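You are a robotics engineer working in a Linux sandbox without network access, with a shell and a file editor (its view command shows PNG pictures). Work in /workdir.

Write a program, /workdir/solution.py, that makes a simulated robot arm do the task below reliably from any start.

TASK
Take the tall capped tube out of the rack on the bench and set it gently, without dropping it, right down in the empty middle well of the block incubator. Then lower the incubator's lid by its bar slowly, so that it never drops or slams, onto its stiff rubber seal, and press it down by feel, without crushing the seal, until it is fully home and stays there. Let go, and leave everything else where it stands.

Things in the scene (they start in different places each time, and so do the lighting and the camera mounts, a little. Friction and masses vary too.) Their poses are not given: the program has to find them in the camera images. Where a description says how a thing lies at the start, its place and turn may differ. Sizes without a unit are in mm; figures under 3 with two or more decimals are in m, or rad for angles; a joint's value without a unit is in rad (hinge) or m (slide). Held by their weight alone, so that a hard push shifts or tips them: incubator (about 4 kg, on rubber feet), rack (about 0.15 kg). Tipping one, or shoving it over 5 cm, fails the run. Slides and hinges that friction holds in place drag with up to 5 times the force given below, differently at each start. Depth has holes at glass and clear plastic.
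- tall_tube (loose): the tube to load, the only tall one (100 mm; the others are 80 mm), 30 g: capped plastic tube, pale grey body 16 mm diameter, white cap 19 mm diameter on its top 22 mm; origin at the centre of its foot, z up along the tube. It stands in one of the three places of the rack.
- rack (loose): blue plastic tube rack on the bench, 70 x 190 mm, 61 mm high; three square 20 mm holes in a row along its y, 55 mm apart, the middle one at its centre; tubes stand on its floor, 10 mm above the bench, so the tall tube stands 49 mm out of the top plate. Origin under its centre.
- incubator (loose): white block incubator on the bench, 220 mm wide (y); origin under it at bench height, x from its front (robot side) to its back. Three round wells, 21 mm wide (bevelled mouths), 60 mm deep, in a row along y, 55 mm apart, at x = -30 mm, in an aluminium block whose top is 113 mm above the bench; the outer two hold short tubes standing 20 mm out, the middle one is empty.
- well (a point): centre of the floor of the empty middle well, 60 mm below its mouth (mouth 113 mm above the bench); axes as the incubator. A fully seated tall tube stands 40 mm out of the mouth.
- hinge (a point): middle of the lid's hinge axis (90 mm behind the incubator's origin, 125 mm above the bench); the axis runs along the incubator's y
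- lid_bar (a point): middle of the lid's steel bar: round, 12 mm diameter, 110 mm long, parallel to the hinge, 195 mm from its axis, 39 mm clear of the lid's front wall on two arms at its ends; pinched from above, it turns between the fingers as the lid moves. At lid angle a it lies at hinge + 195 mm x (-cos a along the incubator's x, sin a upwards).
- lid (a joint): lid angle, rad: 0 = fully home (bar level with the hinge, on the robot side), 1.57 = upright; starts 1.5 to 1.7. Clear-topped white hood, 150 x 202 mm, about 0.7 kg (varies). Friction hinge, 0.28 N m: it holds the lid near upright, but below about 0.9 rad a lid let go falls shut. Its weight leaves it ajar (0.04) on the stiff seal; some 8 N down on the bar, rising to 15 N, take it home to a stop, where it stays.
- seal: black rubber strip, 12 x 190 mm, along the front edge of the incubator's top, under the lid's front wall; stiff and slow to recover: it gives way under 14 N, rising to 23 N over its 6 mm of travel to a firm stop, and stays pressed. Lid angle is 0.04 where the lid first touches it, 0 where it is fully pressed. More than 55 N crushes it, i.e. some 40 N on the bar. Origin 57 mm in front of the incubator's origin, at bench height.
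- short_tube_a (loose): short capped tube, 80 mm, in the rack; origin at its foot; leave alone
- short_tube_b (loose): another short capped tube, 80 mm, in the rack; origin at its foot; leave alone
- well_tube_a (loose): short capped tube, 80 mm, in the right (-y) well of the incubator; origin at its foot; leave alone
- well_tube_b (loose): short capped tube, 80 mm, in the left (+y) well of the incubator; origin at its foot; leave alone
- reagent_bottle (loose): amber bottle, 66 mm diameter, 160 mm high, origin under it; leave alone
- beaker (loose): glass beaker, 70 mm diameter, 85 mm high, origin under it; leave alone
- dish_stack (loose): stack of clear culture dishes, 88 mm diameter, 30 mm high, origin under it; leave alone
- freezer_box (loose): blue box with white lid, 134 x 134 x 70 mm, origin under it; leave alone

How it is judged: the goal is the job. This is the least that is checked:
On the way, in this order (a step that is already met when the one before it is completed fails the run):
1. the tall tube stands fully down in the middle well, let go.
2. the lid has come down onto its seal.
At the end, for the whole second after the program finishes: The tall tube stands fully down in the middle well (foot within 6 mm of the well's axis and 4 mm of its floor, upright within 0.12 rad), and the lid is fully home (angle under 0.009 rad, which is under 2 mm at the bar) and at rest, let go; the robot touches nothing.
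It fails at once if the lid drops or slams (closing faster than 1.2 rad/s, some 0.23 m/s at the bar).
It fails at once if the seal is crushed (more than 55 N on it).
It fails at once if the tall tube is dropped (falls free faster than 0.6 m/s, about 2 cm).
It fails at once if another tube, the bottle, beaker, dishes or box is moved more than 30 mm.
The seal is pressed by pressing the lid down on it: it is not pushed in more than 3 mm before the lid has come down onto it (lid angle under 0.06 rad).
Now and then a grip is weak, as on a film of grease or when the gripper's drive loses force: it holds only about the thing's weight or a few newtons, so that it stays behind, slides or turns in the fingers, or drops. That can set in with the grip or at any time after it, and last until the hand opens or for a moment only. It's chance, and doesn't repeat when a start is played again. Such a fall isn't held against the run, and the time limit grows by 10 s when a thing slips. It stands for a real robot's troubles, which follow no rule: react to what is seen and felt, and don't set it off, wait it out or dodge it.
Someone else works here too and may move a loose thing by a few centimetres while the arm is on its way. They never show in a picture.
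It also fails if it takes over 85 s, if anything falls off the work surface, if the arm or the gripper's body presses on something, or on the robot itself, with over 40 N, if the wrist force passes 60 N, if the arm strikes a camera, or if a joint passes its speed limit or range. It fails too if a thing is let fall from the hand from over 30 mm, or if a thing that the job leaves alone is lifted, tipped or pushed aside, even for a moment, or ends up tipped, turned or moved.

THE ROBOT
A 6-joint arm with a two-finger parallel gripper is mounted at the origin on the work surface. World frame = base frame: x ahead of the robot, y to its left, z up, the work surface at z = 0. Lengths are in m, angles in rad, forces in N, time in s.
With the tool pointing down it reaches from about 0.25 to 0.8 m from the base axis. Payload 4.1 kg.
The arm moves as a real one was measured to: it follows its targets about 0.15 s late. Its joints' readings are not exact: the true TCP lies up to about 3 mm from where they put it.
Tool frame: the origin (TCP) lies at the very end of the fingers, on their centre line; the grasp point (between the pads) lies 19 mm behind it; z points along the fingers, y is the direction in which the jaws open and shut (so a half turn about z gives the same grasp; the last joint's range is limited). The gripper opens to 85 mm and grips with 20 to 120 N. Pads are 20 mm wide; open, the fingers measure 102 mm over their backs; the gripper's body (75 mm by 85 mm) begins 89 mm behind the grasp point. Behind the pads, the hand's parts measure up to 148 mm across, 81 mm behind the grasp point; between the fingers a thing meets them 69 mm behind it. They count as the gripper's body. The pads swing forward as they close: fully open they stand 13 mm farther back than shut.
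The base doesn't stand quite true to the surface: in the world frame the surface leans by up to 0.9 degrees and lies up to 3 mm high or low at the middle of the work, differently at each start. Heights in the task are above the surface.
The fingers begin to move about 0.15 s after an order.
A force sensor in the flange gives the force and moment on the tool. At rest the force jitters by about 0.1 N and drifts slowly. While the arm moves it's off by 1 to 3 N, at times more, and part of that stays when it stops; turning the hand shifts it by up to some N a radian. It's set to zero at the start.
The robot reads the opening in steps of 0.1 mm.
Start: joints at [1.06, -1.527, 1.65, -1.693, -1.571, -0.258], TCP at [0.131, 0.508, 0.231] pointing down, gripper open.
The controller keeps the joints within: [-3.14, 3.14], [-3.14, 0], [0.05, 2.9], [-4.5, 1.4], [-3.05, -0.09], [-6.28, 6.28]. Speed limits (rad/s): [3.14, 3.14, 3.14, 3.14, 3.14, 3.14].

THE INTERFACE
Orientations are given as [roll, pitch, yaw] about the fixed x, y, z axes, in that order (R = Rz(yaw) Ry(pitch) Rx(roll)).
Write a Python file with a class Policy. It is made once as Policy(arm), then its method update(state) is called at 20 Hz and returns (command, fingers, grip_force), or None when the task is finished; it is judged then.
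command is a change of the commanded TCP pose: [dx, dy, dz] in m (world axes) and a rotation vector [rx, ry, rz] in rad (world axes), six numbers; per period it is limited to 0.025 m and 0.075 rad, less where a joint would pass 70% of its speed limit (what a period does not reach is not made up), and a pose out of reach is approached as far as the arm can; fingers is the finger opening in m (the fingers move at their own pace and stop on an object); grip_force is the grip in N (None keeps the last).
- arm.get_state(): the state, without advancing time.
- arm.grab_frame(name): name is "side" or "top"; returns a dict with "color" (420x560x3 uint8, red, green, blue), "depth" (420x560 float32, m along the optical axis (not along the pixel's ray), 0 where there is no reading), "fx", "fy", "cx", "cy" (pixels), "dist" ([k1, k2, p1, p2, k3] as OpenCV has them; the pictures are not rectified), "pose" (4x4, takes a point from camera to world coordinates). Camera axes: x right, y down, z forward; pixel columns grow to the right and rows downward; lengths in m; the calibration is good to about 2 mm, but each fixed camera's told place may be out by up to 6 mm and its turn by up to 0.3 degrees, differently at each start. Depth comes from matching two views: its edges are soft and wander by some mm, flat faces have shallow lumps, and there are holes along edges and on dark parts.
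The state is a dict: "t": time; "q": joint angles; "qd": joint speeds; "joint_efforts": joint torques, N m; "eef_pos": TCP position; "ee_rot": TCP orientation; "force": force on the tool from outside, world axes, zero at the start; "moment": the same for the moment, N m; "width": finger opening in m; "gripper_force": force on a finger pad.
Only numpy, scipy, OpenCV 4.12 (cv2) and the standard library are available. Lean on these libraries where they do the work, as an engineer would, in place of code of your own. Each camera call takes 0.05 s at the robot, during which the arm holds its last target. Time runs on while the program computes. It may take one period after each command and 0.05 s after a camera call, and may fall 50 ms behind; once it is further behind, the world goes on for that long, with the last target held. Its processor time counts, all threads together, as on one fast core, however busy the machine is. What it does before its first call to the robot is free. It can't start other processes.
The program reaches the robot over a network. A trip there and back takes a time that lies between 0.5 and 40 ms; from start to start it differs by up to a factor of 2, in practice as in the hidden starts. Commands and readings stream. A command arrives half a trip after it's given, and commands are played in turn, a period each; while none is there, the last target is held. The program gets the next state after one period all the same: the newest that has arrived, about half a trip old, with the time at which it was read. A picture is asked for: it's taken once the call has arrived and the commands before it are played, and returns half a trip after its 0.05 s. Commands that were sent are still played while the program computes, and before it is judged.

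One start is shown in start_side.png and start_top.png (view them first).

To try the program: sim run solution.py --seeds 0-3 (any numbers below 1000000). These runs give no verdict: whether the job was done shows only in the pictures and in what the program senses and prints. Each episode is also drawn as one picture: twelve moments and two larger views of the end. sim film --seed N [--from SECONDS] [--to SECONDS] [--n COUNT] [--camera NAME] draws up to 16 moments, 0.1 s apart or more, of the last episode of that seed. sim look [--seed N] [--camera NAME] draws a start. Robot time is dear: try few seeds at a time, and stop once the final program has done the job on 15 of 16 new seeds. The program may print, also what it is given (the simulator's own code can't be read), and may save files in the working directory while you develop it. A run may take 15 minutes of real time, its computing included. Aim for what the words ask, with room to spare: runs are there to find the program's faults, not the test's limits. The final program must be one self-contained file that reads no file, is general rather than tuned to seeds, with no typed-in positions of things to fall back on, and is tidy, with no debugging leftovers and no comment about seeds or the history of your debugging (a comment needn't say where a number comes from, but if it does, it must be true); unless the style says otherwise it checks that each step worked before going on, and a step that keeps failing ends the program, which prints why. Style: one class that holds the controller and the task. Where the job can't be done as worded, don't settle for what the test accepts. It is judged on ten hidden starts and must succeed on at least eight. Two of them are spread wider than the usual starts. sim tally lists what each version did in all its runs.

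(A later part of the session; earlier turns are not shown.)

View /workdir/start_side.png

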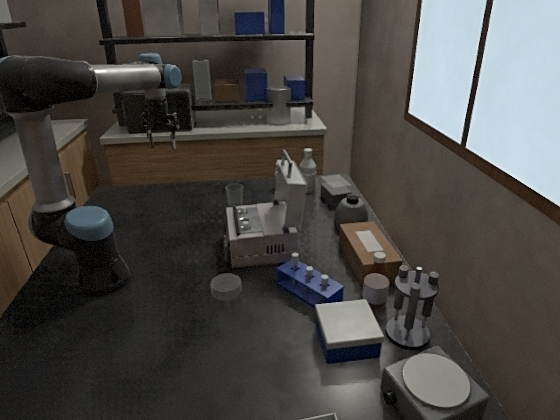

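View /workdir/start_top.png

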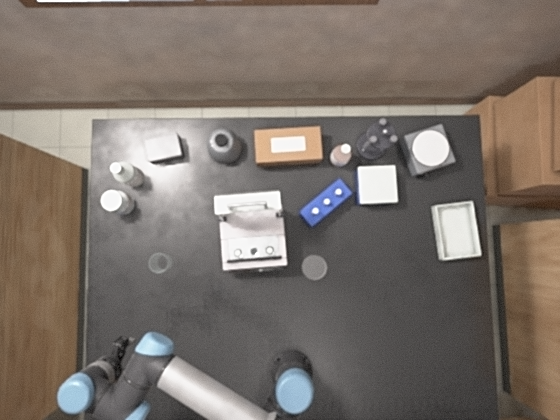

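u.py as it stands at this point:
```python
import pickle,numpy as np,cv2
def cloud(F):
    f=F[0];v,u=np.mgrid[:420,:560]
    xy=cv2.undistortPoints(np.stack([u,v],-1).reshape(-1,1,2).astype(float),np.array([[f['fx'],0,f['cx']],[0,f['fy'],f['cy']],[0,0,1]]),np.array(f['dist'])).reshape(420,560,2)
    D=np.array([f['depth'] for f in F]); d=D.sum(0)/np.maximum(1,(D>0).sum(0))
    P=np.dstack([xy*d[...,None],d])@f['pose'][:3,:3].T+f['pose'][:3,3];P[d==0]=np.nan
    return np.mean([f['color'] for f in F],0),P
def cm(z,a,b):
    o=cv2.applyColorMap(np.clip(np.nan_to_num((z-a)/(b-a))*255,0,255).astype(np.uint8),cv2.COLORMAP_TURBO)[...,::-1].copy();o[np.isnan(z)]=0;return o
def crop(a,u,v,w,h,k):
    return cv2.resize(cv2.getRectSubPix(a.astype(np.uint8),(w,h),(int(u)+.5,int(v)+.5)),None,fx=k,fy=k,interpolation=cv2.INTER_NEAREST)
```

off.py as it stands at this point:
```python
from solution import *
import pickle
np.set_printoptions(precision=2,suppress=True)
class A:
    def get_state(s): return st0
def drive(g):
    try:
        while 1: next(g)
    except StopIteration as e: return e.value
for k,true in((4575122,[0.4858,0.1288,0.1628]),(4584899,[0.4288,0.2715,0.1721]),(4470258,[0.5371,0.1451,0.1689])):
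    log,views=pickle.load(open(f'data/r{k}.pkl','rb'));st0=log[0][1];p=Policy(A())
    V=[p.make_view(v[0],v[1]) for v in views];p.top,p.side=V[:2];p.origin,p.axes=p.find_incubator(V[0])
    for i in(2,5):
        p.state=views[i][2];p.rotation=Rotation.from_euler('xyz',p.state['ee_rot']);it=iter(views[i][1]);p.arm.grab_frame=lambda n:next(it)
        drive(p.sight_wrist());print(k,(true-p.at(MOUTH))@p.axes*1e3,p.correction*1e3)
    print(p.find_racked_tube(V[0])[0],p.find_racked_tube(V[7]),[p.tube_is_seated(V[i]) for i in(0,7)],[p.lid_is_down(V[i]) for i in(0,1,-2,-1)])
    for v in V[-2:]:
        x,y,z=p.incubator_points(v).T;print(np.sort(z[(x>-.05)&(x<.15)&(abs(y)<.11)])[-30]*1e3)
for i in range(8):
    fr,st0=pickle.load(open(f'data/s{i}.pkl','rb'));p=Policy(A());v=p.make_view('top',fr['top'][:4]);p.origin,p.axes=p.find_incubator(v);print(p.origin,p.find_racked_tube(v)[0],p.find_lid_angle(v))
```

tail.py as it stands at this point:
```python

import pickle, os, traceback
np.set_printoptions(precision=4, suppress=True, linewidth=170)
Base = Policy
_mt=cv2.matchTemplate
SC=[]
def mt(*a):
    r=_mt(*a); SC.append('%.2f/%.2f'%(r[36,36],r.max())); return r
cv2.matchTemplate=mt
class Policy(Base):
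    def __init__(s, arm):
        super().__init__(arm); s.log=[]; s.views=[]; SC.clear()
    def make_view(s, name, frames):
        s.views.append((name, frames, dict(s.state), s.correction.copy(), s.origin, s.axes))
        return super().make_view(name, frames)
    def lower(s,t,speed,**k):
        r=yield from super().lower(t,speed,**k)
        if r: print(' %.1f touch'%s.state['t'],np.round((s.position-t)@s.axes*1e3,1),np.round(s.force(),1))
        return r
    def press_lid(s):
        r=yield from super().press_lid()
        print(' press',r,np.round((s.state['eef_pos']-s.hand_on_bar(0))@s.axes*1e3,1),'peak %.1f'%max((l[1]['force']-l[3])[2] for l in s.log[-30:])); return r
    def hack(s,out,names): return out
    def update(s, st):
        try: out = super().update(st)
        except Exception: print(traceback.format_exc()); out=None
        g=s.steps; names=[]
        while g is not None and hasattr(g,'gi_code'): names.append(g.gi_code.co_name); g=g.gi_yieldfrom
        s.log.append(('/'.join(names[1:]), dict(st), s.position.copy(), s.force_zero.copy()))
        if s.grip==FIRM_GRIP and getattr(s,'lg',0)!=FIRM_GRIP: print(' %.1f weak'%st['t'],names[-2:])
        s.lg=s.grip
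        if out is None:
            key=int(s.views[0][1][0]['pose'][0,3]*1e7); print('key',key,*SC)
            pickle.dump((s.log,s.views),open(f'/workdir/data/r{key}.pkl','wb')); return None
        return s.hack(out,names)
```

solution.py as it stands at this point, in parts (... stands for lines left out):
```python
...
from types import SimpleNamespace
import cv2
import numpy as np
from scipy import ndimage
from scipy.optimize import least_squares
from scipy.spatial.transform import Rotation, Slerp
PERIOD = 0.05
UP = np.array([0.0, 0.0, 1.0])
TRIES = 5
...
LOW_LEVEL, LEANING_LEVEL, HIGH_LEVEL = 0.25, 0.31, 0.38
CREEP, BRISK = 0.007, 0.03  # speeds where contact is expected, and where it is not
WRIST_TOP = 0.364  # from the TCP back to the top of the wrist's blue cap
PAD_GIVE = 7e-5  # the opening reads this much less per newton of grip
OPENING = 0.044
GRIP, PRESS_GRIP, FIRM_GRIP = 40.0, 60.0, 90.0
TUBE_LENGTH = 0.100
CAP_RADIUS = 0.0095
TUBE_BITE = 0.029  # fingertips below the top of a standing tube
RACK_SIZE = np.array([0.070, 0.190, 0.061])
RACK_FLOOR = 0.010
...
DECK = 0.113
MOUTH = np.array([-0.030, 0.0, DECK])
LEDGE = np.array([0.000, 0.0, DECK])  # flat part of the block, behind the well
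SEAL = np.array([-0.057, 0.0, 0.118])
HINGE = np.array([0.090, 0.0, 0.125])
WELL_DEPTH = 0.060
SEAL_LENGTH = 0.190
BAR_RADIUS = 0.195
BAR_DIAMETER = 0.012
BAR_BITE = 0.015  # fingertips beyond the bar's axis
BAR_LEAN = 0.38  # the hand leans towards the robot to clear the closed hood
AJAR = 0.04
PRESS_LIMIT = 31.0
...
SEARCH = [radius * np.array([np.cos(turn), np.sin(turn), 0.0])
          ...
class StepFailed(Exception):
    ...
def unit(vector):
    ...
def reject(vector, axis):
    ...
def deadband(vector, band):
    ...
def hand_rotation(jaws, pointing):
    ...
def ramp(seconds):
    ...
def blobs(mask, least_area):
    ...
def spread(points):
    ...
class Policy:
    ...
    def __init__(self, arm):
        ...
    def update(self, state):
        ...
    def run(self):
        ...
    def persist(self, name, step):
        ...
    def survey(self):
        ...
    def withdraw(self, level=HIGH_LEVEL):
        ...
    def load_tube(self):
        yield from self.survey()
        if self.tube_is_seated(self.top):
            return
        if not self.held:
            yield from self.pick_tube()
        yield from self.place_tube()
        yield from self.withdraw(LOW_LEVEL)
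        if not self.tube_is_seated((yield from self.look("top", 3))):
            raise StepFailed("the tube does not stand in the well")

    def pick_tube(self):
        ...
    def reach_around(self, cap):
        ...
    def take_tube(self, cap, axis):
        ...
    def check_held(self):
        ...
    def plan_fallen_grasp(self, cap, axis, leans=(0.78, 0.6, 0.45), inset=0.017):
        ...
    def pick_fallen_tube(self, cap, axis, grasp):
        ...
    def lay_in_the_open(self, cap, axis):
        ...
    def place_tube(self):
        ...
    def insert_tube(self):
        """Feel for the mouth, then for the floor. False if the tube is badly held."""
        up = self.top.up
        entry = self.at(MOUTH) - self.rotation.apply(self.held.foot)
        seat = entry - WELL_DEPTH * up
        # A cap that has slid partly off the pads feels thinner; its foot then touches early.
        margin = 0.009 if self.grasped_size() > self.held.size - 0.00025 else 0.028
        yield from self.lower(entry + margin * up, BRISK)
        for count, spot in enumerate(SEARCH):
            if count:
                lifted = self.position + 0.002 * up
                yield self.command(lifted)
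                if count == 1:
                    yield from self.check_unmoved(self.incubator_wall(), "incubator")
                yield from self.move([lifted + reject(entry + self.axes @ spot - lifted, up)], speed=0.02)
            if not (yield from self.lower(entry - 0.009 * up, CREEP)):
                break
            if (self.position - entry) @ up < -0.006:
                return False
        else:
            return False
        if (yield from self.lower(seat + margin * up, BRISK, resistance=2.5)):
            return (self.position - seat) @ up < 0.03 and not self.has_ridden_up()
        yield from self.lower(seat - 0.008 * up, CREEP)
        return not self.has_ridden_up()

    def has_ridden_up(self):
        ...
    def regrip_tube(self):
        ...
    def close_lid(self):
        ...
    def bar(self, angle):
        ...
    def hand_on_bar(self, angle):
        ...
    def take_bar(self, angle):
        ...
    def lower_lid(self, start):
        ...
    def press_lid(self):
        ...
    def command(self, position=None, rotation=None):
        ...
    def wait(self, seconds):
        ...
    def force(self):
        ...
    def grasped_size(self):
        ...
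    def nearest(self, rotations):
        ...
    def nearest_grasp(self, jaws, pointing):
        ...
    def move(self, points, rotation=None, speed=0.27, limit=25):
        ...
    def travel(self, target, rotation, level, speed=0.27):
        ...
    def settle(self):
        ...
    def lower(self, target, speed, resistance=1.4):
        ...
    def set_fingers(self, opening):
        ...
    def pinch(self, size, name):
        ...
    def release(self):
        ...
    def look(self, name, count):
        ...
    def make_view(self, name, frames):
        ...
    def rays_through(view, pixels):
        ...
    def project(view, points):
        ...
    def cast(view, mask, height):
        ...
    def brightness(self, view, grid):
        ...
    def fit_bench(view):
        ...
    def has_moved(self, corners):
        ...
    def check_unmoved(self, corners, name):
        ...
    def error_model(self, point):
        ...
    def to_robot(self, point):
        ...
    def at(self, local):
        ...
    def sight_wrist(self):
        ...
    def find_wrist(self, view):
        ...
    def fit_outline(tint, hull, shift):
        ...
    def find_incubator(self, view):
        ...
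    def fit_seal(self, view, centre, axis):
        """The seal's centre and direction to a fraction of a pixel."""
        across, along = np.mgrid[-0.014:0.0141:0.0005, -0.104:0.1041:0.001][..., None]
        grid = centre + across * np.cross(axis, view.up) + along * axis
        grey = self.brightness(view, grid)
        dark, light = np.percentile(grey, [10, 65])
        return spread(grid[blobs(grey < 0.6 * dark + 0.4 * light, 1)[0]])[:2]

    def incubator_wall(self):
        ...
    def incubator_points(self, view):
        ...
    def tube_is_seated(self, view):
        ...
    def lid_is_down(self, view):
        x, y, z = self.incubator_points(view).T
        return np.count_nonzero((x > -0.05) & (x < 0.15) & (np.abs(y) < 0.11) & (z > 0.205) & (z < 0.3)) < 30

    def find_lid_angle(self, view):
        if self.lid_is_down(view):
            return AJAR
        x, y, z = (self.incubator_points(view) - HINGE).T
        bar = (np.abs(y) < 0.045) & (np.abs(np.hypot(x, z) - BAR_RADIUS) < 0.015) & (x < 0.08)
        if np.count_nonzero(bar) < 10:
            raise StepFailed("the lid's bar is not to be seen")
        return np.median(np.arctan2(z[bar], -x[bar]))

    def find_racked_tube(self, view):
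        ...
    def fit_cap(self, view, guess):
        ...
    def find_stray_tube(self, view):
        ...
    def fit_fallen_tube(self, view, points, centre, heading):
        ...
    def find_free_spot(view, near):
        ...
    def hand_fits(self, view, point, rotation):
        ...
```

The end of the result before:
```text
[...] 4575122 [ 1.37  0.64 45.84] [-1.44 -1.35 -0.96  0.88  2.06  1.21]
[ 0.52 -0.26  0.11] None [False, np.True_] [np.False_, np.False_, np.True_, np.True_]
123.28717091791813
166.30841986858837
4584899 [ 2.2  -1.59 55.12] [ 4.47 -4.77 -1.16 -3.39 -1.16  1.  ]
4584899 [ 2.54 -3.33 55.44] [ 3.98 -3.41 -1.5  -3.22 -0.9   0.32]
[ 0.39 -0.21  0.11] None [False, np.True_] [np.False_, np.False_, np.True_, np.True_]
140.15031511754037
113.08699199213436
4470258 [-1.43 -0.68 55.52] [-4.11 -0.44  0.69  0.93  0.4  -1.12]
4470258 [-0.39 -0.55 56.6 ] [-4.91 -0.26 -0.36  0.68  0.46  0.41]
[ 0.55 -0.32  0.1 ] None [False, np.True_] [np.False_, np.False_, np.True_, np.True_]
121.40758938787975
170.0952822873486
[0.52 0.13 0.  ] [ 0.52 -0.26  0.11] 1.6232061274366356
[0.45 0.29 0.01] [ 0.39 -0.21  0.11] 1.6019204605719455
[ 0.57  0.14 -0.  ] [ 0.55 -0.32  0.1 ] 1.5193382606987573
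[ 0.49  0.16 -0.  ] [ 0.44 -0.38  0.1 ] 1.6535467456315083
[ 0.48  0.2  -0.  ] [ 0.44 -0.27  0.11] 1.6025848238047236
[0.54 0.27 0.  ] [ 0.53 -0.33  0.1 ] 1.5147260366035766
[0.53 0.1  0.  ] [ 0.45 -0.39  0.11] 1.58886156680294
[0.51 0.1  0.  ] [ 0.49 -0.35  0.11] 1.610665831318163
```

```bash
cd /workdir; cat >> off.py <<'E'
from u import crop,cm
L=[]
for k in(4575122,4584899,4470258):
    log,views=pickle.load(open(f'data/r{k}.pkl','rb'));st0=log[0][1];p=Policy(A())
    V=[p.make_view(v[0],v[1]) for v in views];p.origin,p.axes=p.find_incubator(V[0])
    for v in V[-2:]:
        x,y,z=((v.points[v.height>.08]-p.origin)@p.axes-HINGE).T
        b=(abs(y)<.045)&(abs(np.hypot(x,z)-.195)<.015)&(x<.08)&(z>-.012);print(b.sum(),np.median(np.arctan2(z[b],-x[b])))
        u,w=p.project(v,p.origin+[0,0,.1]);L.append(np.vstack([crop(v.color,u,w,100,100,3),crop(cm(v.height,.05,.2),u,w,100,100,3)]))
cv2.imwrite('pics/a.png',np.hstack(L)[...,::-1])
E
python3 off.py | tail -6; cat solution.py tail.py > dev.py; sim run dev.py --seeds 2-5
```

View /workdir/pics/a.png

```text
36 -0.04198908223000313
52 0.01865783410932962
37 -0.04408963118411318
7 -0.05531825981115828
40 -0.0371613351494669
53 -0.01233194830511085
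seed 2: stopped at 85.00 s: out of time (85.0 s)
  peaks (forces smoothed over 0.04 s; joint_speed as a share of its limit): {'wrist_N': 11.44, 'joint_speed': 0.45}
  printed:
     20.0 touch [1.  0.5 8.8] [-0.3  0.4  4.3]
    24.3 s, loading the tube: the tube does not stand in the well.
     37.7 touch [0.4 0.3 8.8] [-0.9  0.1  7.2]
    42.1 s, loading the tube: the tube does not stand in the well.
     55.4 touch [0.5 0.  8.9] [-0.8  0.2  7.9]
    59.8 s, loading the tube: the tube does not stand in the well.
     73.2 touch [0.3 0.  9. ] [-0.7  0.2  6.3]
    77.6 s, loading the tube: the tube does not stand in the well.
seed 3: stopped at 85.00 s: out of time (85.0 s)
  peaks (forces smoothed over 0.04 s; joint_speed as a share of its limit): {'wrist_N': 12.58, 'joint_speed': 0.39}
  printed:
     19.9 touch [ 2.  -1.2  9.2] [-0.3  0.1  5.6]
    23.9 s, loading the tube: the tube does not stand in the well.
     36.8 touch [-0.5  0.1  9.3] [-0.4 -0.1  2.9]
    40.8 s, loading the tube: the tube does not stand in the well.
     53.7 touch [-0.1  0.   9.3] [-0.4  0.   3.1]
    57.7 s, loading the tube: the tube does not stand in the well.
     70.4 touch [ 0.6 -0.   9.1] [-1.3  0.3  9.4]
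    74.3 s, loading the tube: the tube does not stand in the well.
seed 4: stopped at 95.01 s: out of time (95.01 s)
  peaks (forces smoothed over 0.04 s; joint_speed as a share of its limit): {'wrist_N': 12.04, 'joint_speed': 0.49}
  printed:
     8.7 weak ['take_tube', 'move']
    9.6 s, loading the tube: the tube slipped out of the fingers.
     31.5 touch [3.4 0.9 9.1] [-0.7 -0.1  7.3]
     33.0 touch [ 4.6 -0.   9.2] [-0.4  0.1  4.5]
     34.1 touch [2.6 3.9 9.2] [-0.4 -0.5  7.1]
     35.2 touch [-1.8  3.9  9.1] [-0.6 -0.8  9.3]
     36.3 touch [-4.  0.  9.] [ 0.1 -0.2  9.3]
     37.4 touch [-1.8 -3.9  8.4] [ 0.2 -0.   7.7]
     42.5 touch [ 2.6 -3.8  8.3] [-0.2  0.2  5.6]
    46.4 s, loading the tube: the tube does not stand in the well.
     55.4 touch [0.4 0.2 9. ] [-0.9 -0.3  9.4]
     56.8 touch [ 4.5 -0.1  9.3] [-0.1  0.3  3.8]
     58.0 touch [2.5 3.9 9.2] [-0.3 -0.3  5.7]
     59.1 touch [-1.8  3.9  9.1] [-0.5 -0.3  9.3]
     60.2 touch [-4.  0.  9.] [-0.4 -0.   9.2]
     61.3 touch [-1.9 -3.8  8.4] [ 0.7 -0.2 -0.7]
     66.3 touch [ 2.5 -3.9  8.3] [-0.6  0.4  5.6]
    70.3 s, loading the tube: the tube does not stand in the well.
     79.3 touch [0.3 0.  9.2] [-0.4 -0.6  7.8]
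     80.7 touch [ 4.6 -0.   9.4] [-0.5  0.2  5. ]
     81.8 touch [2.7 3.9 9.3] [-0.6 -0.7  9.5]
     82.9 touch [-1.8  3.9  9.2] [-0.2 -0.6  9.2]
     84.0 touch [-3.9  0.1  9.2] [-0.4 -0.5  8.9]
     89.2 touch [-0.9 -3.9  8.3] [-0.1 -0.5  9. ]
    93.2 s, loading the tube: the tube does not stand in the well.
seed 5: stopped at 85.00 s: out of time (85.0 s)
  peaks (forces smoothed over 0.04 s; joint_speed as a share of its limit): {'wrist_N': 11.65, 'joint_speed': 0.41}
  printed:
     16.6 touch [4.2 0.1 9.8] [-0.4 -0.   6.9]
     18.0 touch [ 4.6 -0.   9.8] [-0.2  0.1  5.7]
     23.3 touch [2.2 3.8 8.9] [-0.  -0.2  3.6]
    27.4 s, loading the tube: the tube does not stand in the well.
     36.4 touch [0.5 0.1 9.6] [-0.2  0.   9.6]
     37.8 touch [4.7 0.  9.9] [-0.5 -0.5  6.8]
     43.0 touch [2.2 3.8 9. ] [-0.2  0.3  3.7]
    47.1 s, loading the tube: the tube does not stand in the well.
     56.1 touch [0.5 0.1 9.7] [-0.9 -0.3  9.4]
     57.6 touch [ 4.4  0.  10. ] [-0.7  0.4  4.4]
     62.9 touch [2.3 3.9 9. ] [-0.3  0.   4.8]
    67.0 s, loading the tube: the tube does not stand in the well.
     76.0 touch [0.4 0.2 9.7] [-0.6 -0.1  9.7]
     77.3 touch [4.9 0.1 9.9] [-1.1 -0.1  8.2]
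     82.4 touch [2.5 3.9 9. ] [-0.5 -0.2  6.3]
seed 2 drawn, picture: /workdir/pics/film_19_2.png
seed 3 drawn, picture: /workdir/pics/film_19_3.png
seed 4 drawn, picture: /workdir/pics/film_19_4.png
seed 5 drawn, picture: /workdir/pics/film_19_5.png
4 run
```

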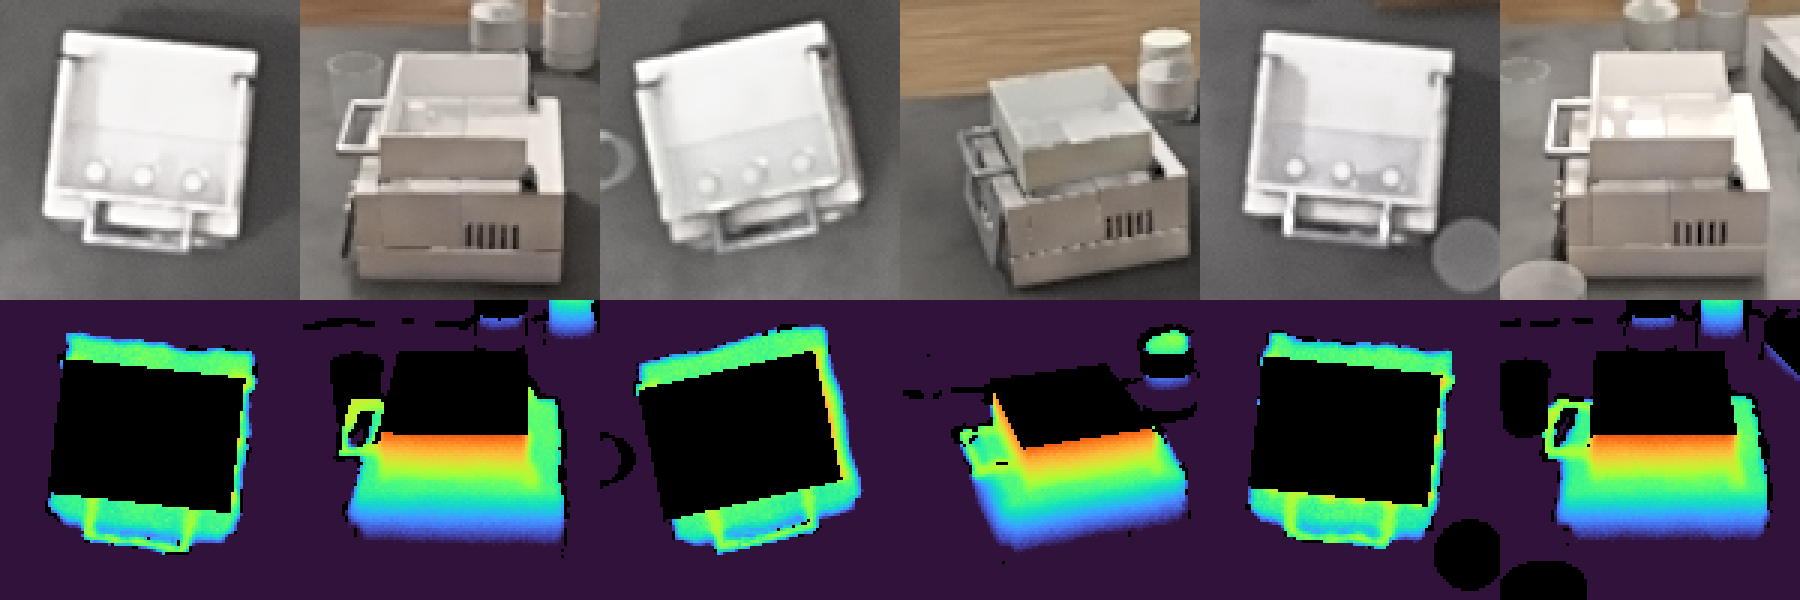

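```bash
cd /workdir; cat > off2.py <<'E'
from solution import *
import pickle
class A:
    def get_state(s): return st0
L=[]
for i in range(8):
    fr,st0=pickle.load(open(f'data/s{i}.pkl','rb'));p=Policy(A());v=p.make_view('top',fr['top'][:4]);o,ax=p.find_incubator(v)
    a,b=np.mgrid[0:-.07:-.00025,.12:-.12:-.00025]
    im=np.dstack([p.brightness(v,o+np.dstack([a,b,0*a+.113])@ax.T).clip(0,255).astype(np.uint8)]*3)
    def px(l):
        P=o+ax@l;r=P-v.eye;q=(v.eye+r*(.113-v.altitude)/(r@v.up)-o)@ax;return int((.12-q[1])*4000),int(-q[0]*4000)
    cv2.circle(im,px([-.03,0,.113]),42,(0,0,255))
    for y in(-1,1):
        cv2.circle(im,px([-.03,y*.055,.133]),38,(0,0,255));cv2.line(im,px([-.07,y*.11,.11]),px([0,y*.11,.11]),(0,0,255))
    cv2.rectangle(im,px([-.051,.095,.121]),px([-.063,-.095,.121]),(0,0,255));L.append(im)
cv2.imwrite('pics/a.png',np.hstack([np.vstack(L[:4]),np.vstack(L[4:])]))
E
python3 off2.py
```

View /workdir/pics/a.png

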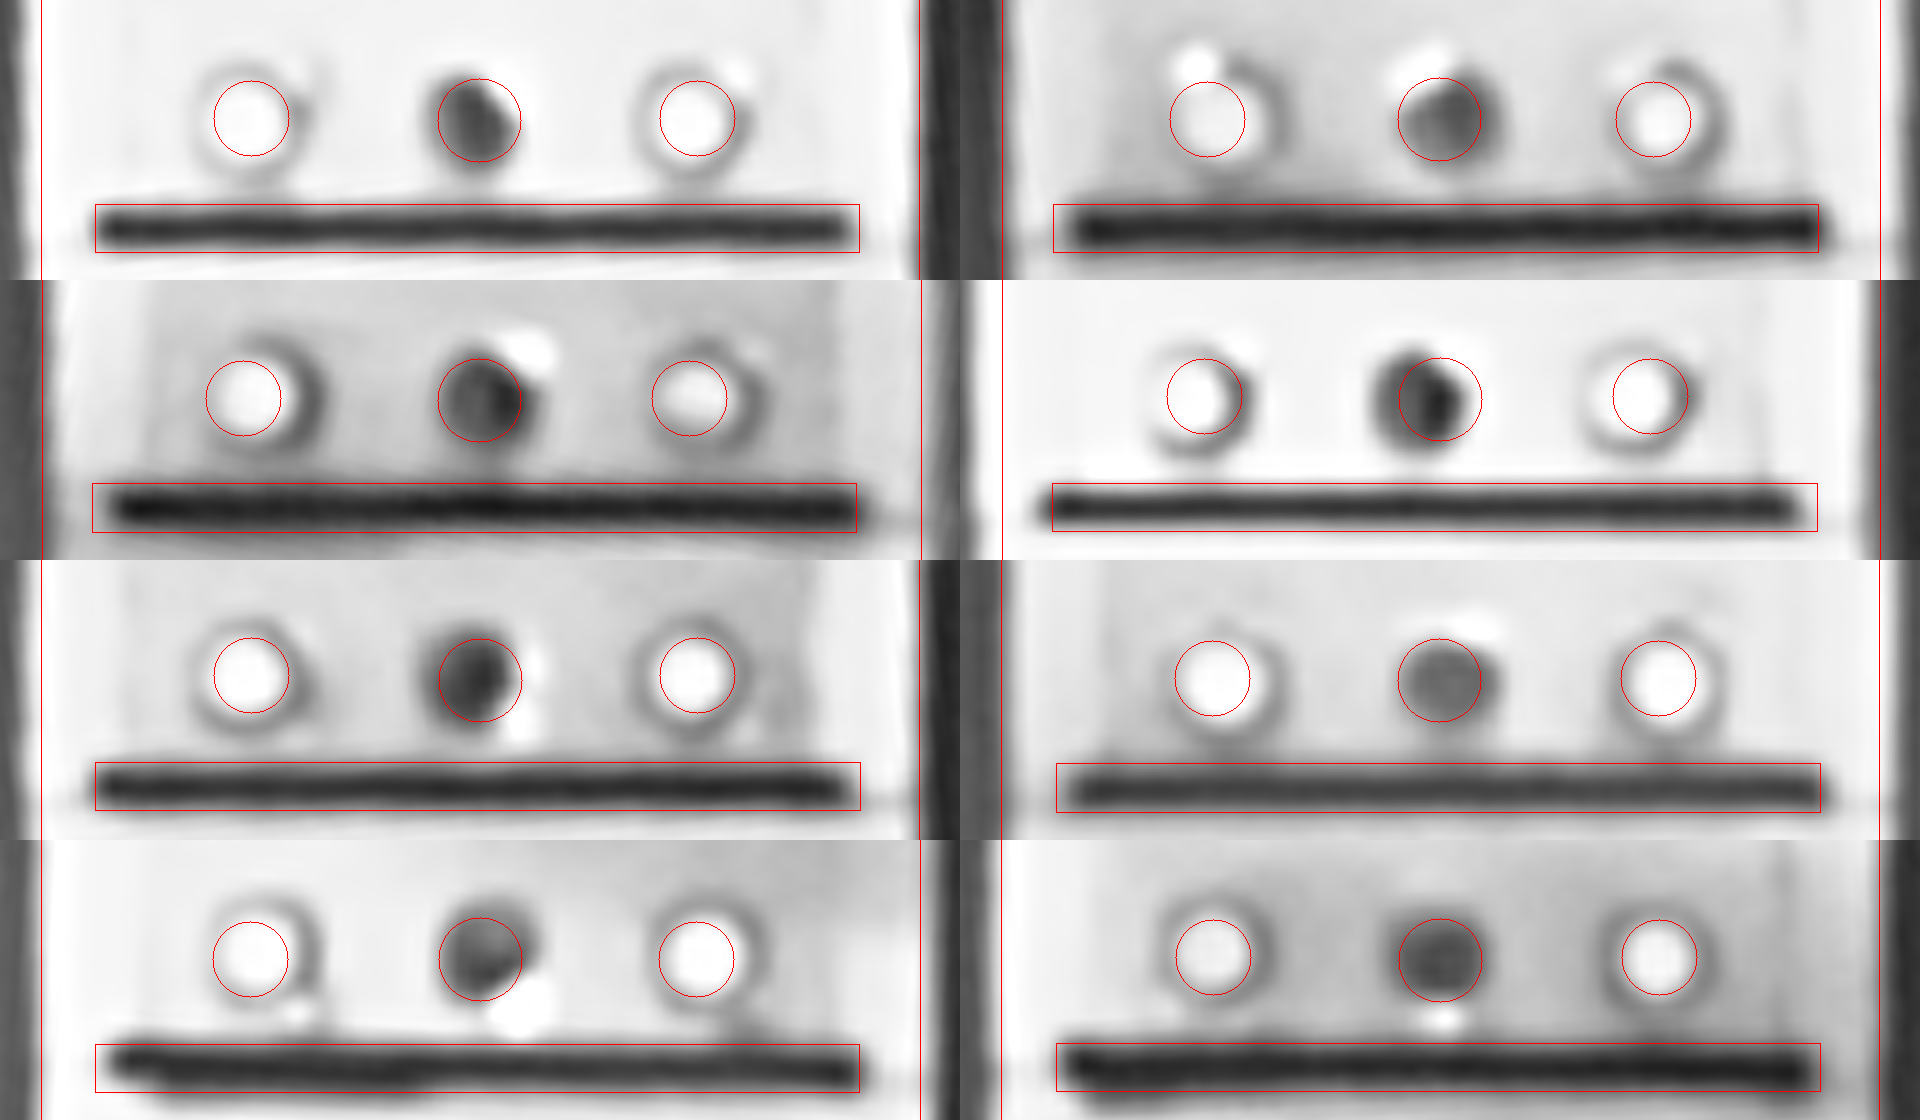

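```bash
cd /workdir; cat > ed2.py <<'E'
s=open('solution.py').read()
def rep(a,b):
    global s
    assert s.count(a)==1,a
    s=s.replace(a,b)
rep('''        return spread(grid[blobs(grey < 0.6 * dark + 0.4 * light, 1)[0]])[:2]
''','''        centre, axis = spread(grid[blobs(grey < 0.7 * dark + 0.3 * light, 1)[0]])[:2]
        # Its ends place it lengthwise: its area would be biased by shadows along the edges.
        across, along = np.mgrid[-0.002:0.0021:0.001, 0.085:0.1021:0.0002][..., None]
        ends = []
        for outward in (axis, -axis):
            profile = self.brightness(view, centre + across * np.cross(axis, view.up) + along * outward).mean(axis=0)
            ends.append(outward * along[0, np.argmax(profile > (profile.min() + profile.max()) / 2)])
        return centre + np.mean(ends, axis=0), axis
''')
rep('''        yield from self.place_tube()
''','''        yield from self.place_tube()
        yield from self.release()
''')
rep('''        yield from self.lower(entry + margin * up, BRISK)
''','''        yield from self.move([self.position + reject(entry - self.position, up)], speed=0.03)
        yield from self.lower(entry + margin * up, BRISK)
''')
rep("(np.abs(y) < 0.11) & (z > 0.205)","(np.abs(y) < 0.13) & (z > 0.2)")
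rep('''        if self.lid_is_down(view):
            return AJAR
        x, y, z''','''        x, y, z''')
rep('''        if np.count_nonzero(bar) < 10:
            raise StepFailed("the lid's bar is not to be seen")
        return np.median(np.arctan2(z[bar], -x[bar]))
''','''        if np.count_nonzero(bar) >= 10:
            return max(np.median(np.arctan2(z[bar], -x[bar])), AJAR)
        if self.lid_is_down(self.side):
            return AJAR
        raise StepFailed("the lid's bar is not to be seen")
''')
open('solution.py','w').write(s)
s=open('tail.py').read()
rep("        if out is None:","        if st['t']>84: out=None\n        if out is None:")
open('tail.py','w').write(s)
E
python3 ed2.py; python3 off.py | grep -E '^4[0-9]{6}'; cat solution.py tail.py > dev.py; sim run dev.py --seeds 4-5
```

```text
4575122 [-0.99 -1.04 45.17] [ 0.36 -1.35 -0.33  1.05  1.7   0.03]
4575122 [ 1.41 -0.55 45.84] [-1.44 -1.35 -0.96  0.88  2.06  1.21]
4584899 [ 2.21  0.77 55.12] [ 4.47 -4.77 -1.16 -3.39 -1.16  1.  ]
4584899 [ 2.55 -0.96 55.43] [ 3.98 -3.41 -1.5  -3.22 -0.9   0.32]
4470258 [-1.41 -2.3  55.52] [-4.11 -0.44  0.69  0.93  0.4  -1.12]
4470258 [-0.37 -2.17 56.6 ] [-4.91 -0.26 -0.36  0.68  0.46  0.41]
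seed 4: ran (51.94 s)
  peaks (forces smoothed over 0.04 s; joint_speed as a share of its limit): {'wrist_N': 26.8, 'joint_speed': 0.5}
  printed:
     15.6 touch [0.4 0.  8.7] [-0.6 -0.7  8.2]
     17.0 touch [ 4.5 -0.1  9.3] [-0.6  0.2  4.6]
     18.2 touch [2.6 3.9 9.2] [-0.4 -0.3  7. ]
     19.4 touch [-1.9  3.8  9.2] [-0.3 -0.2  5.9]
     20.5 touch [-4.   0.   9.1] [ 0.1 -0.5  9.2]
     25.6 touch [-1.5 -3.7  8.3] [-0.1  0.   5.6]
     press True [-2.3 -1.1  1.4] peak 25.6
    Done: the tube is in the well and the lid is home.
    key 4541036 0.71/0.71 0.44/0.44 0.95/0.95 0.95/0.95 0.97/0.97 0.96/0.96 0.95/0.95
seed 5: ran (47.13 s, 0.05 s of it while the program computed)
  peaks (forces smoothed over 0.04 s; joint_speed as a share of its limit): {'wrist_N': 27.42, 'joint_speed': 0.41}
  printed:
     20.9 touch [0.3 0.  8.8] [-0.6 -0.   6.3]
     press True [-1.4 -0.5  1.4] peak 26.6
    Done: the tube is in the well and the lid is home.
    key 4499888 0.95/0.95 0.72/0.72 0.97/0.97 0.98/0.98 0.98/0.98 0.98/0.98
seed 4 drawn, picture: /workdir/pics/film_21_4.png
seed 5 drawn, picture: /workdir/pics/film_21_5.png
2 run
```

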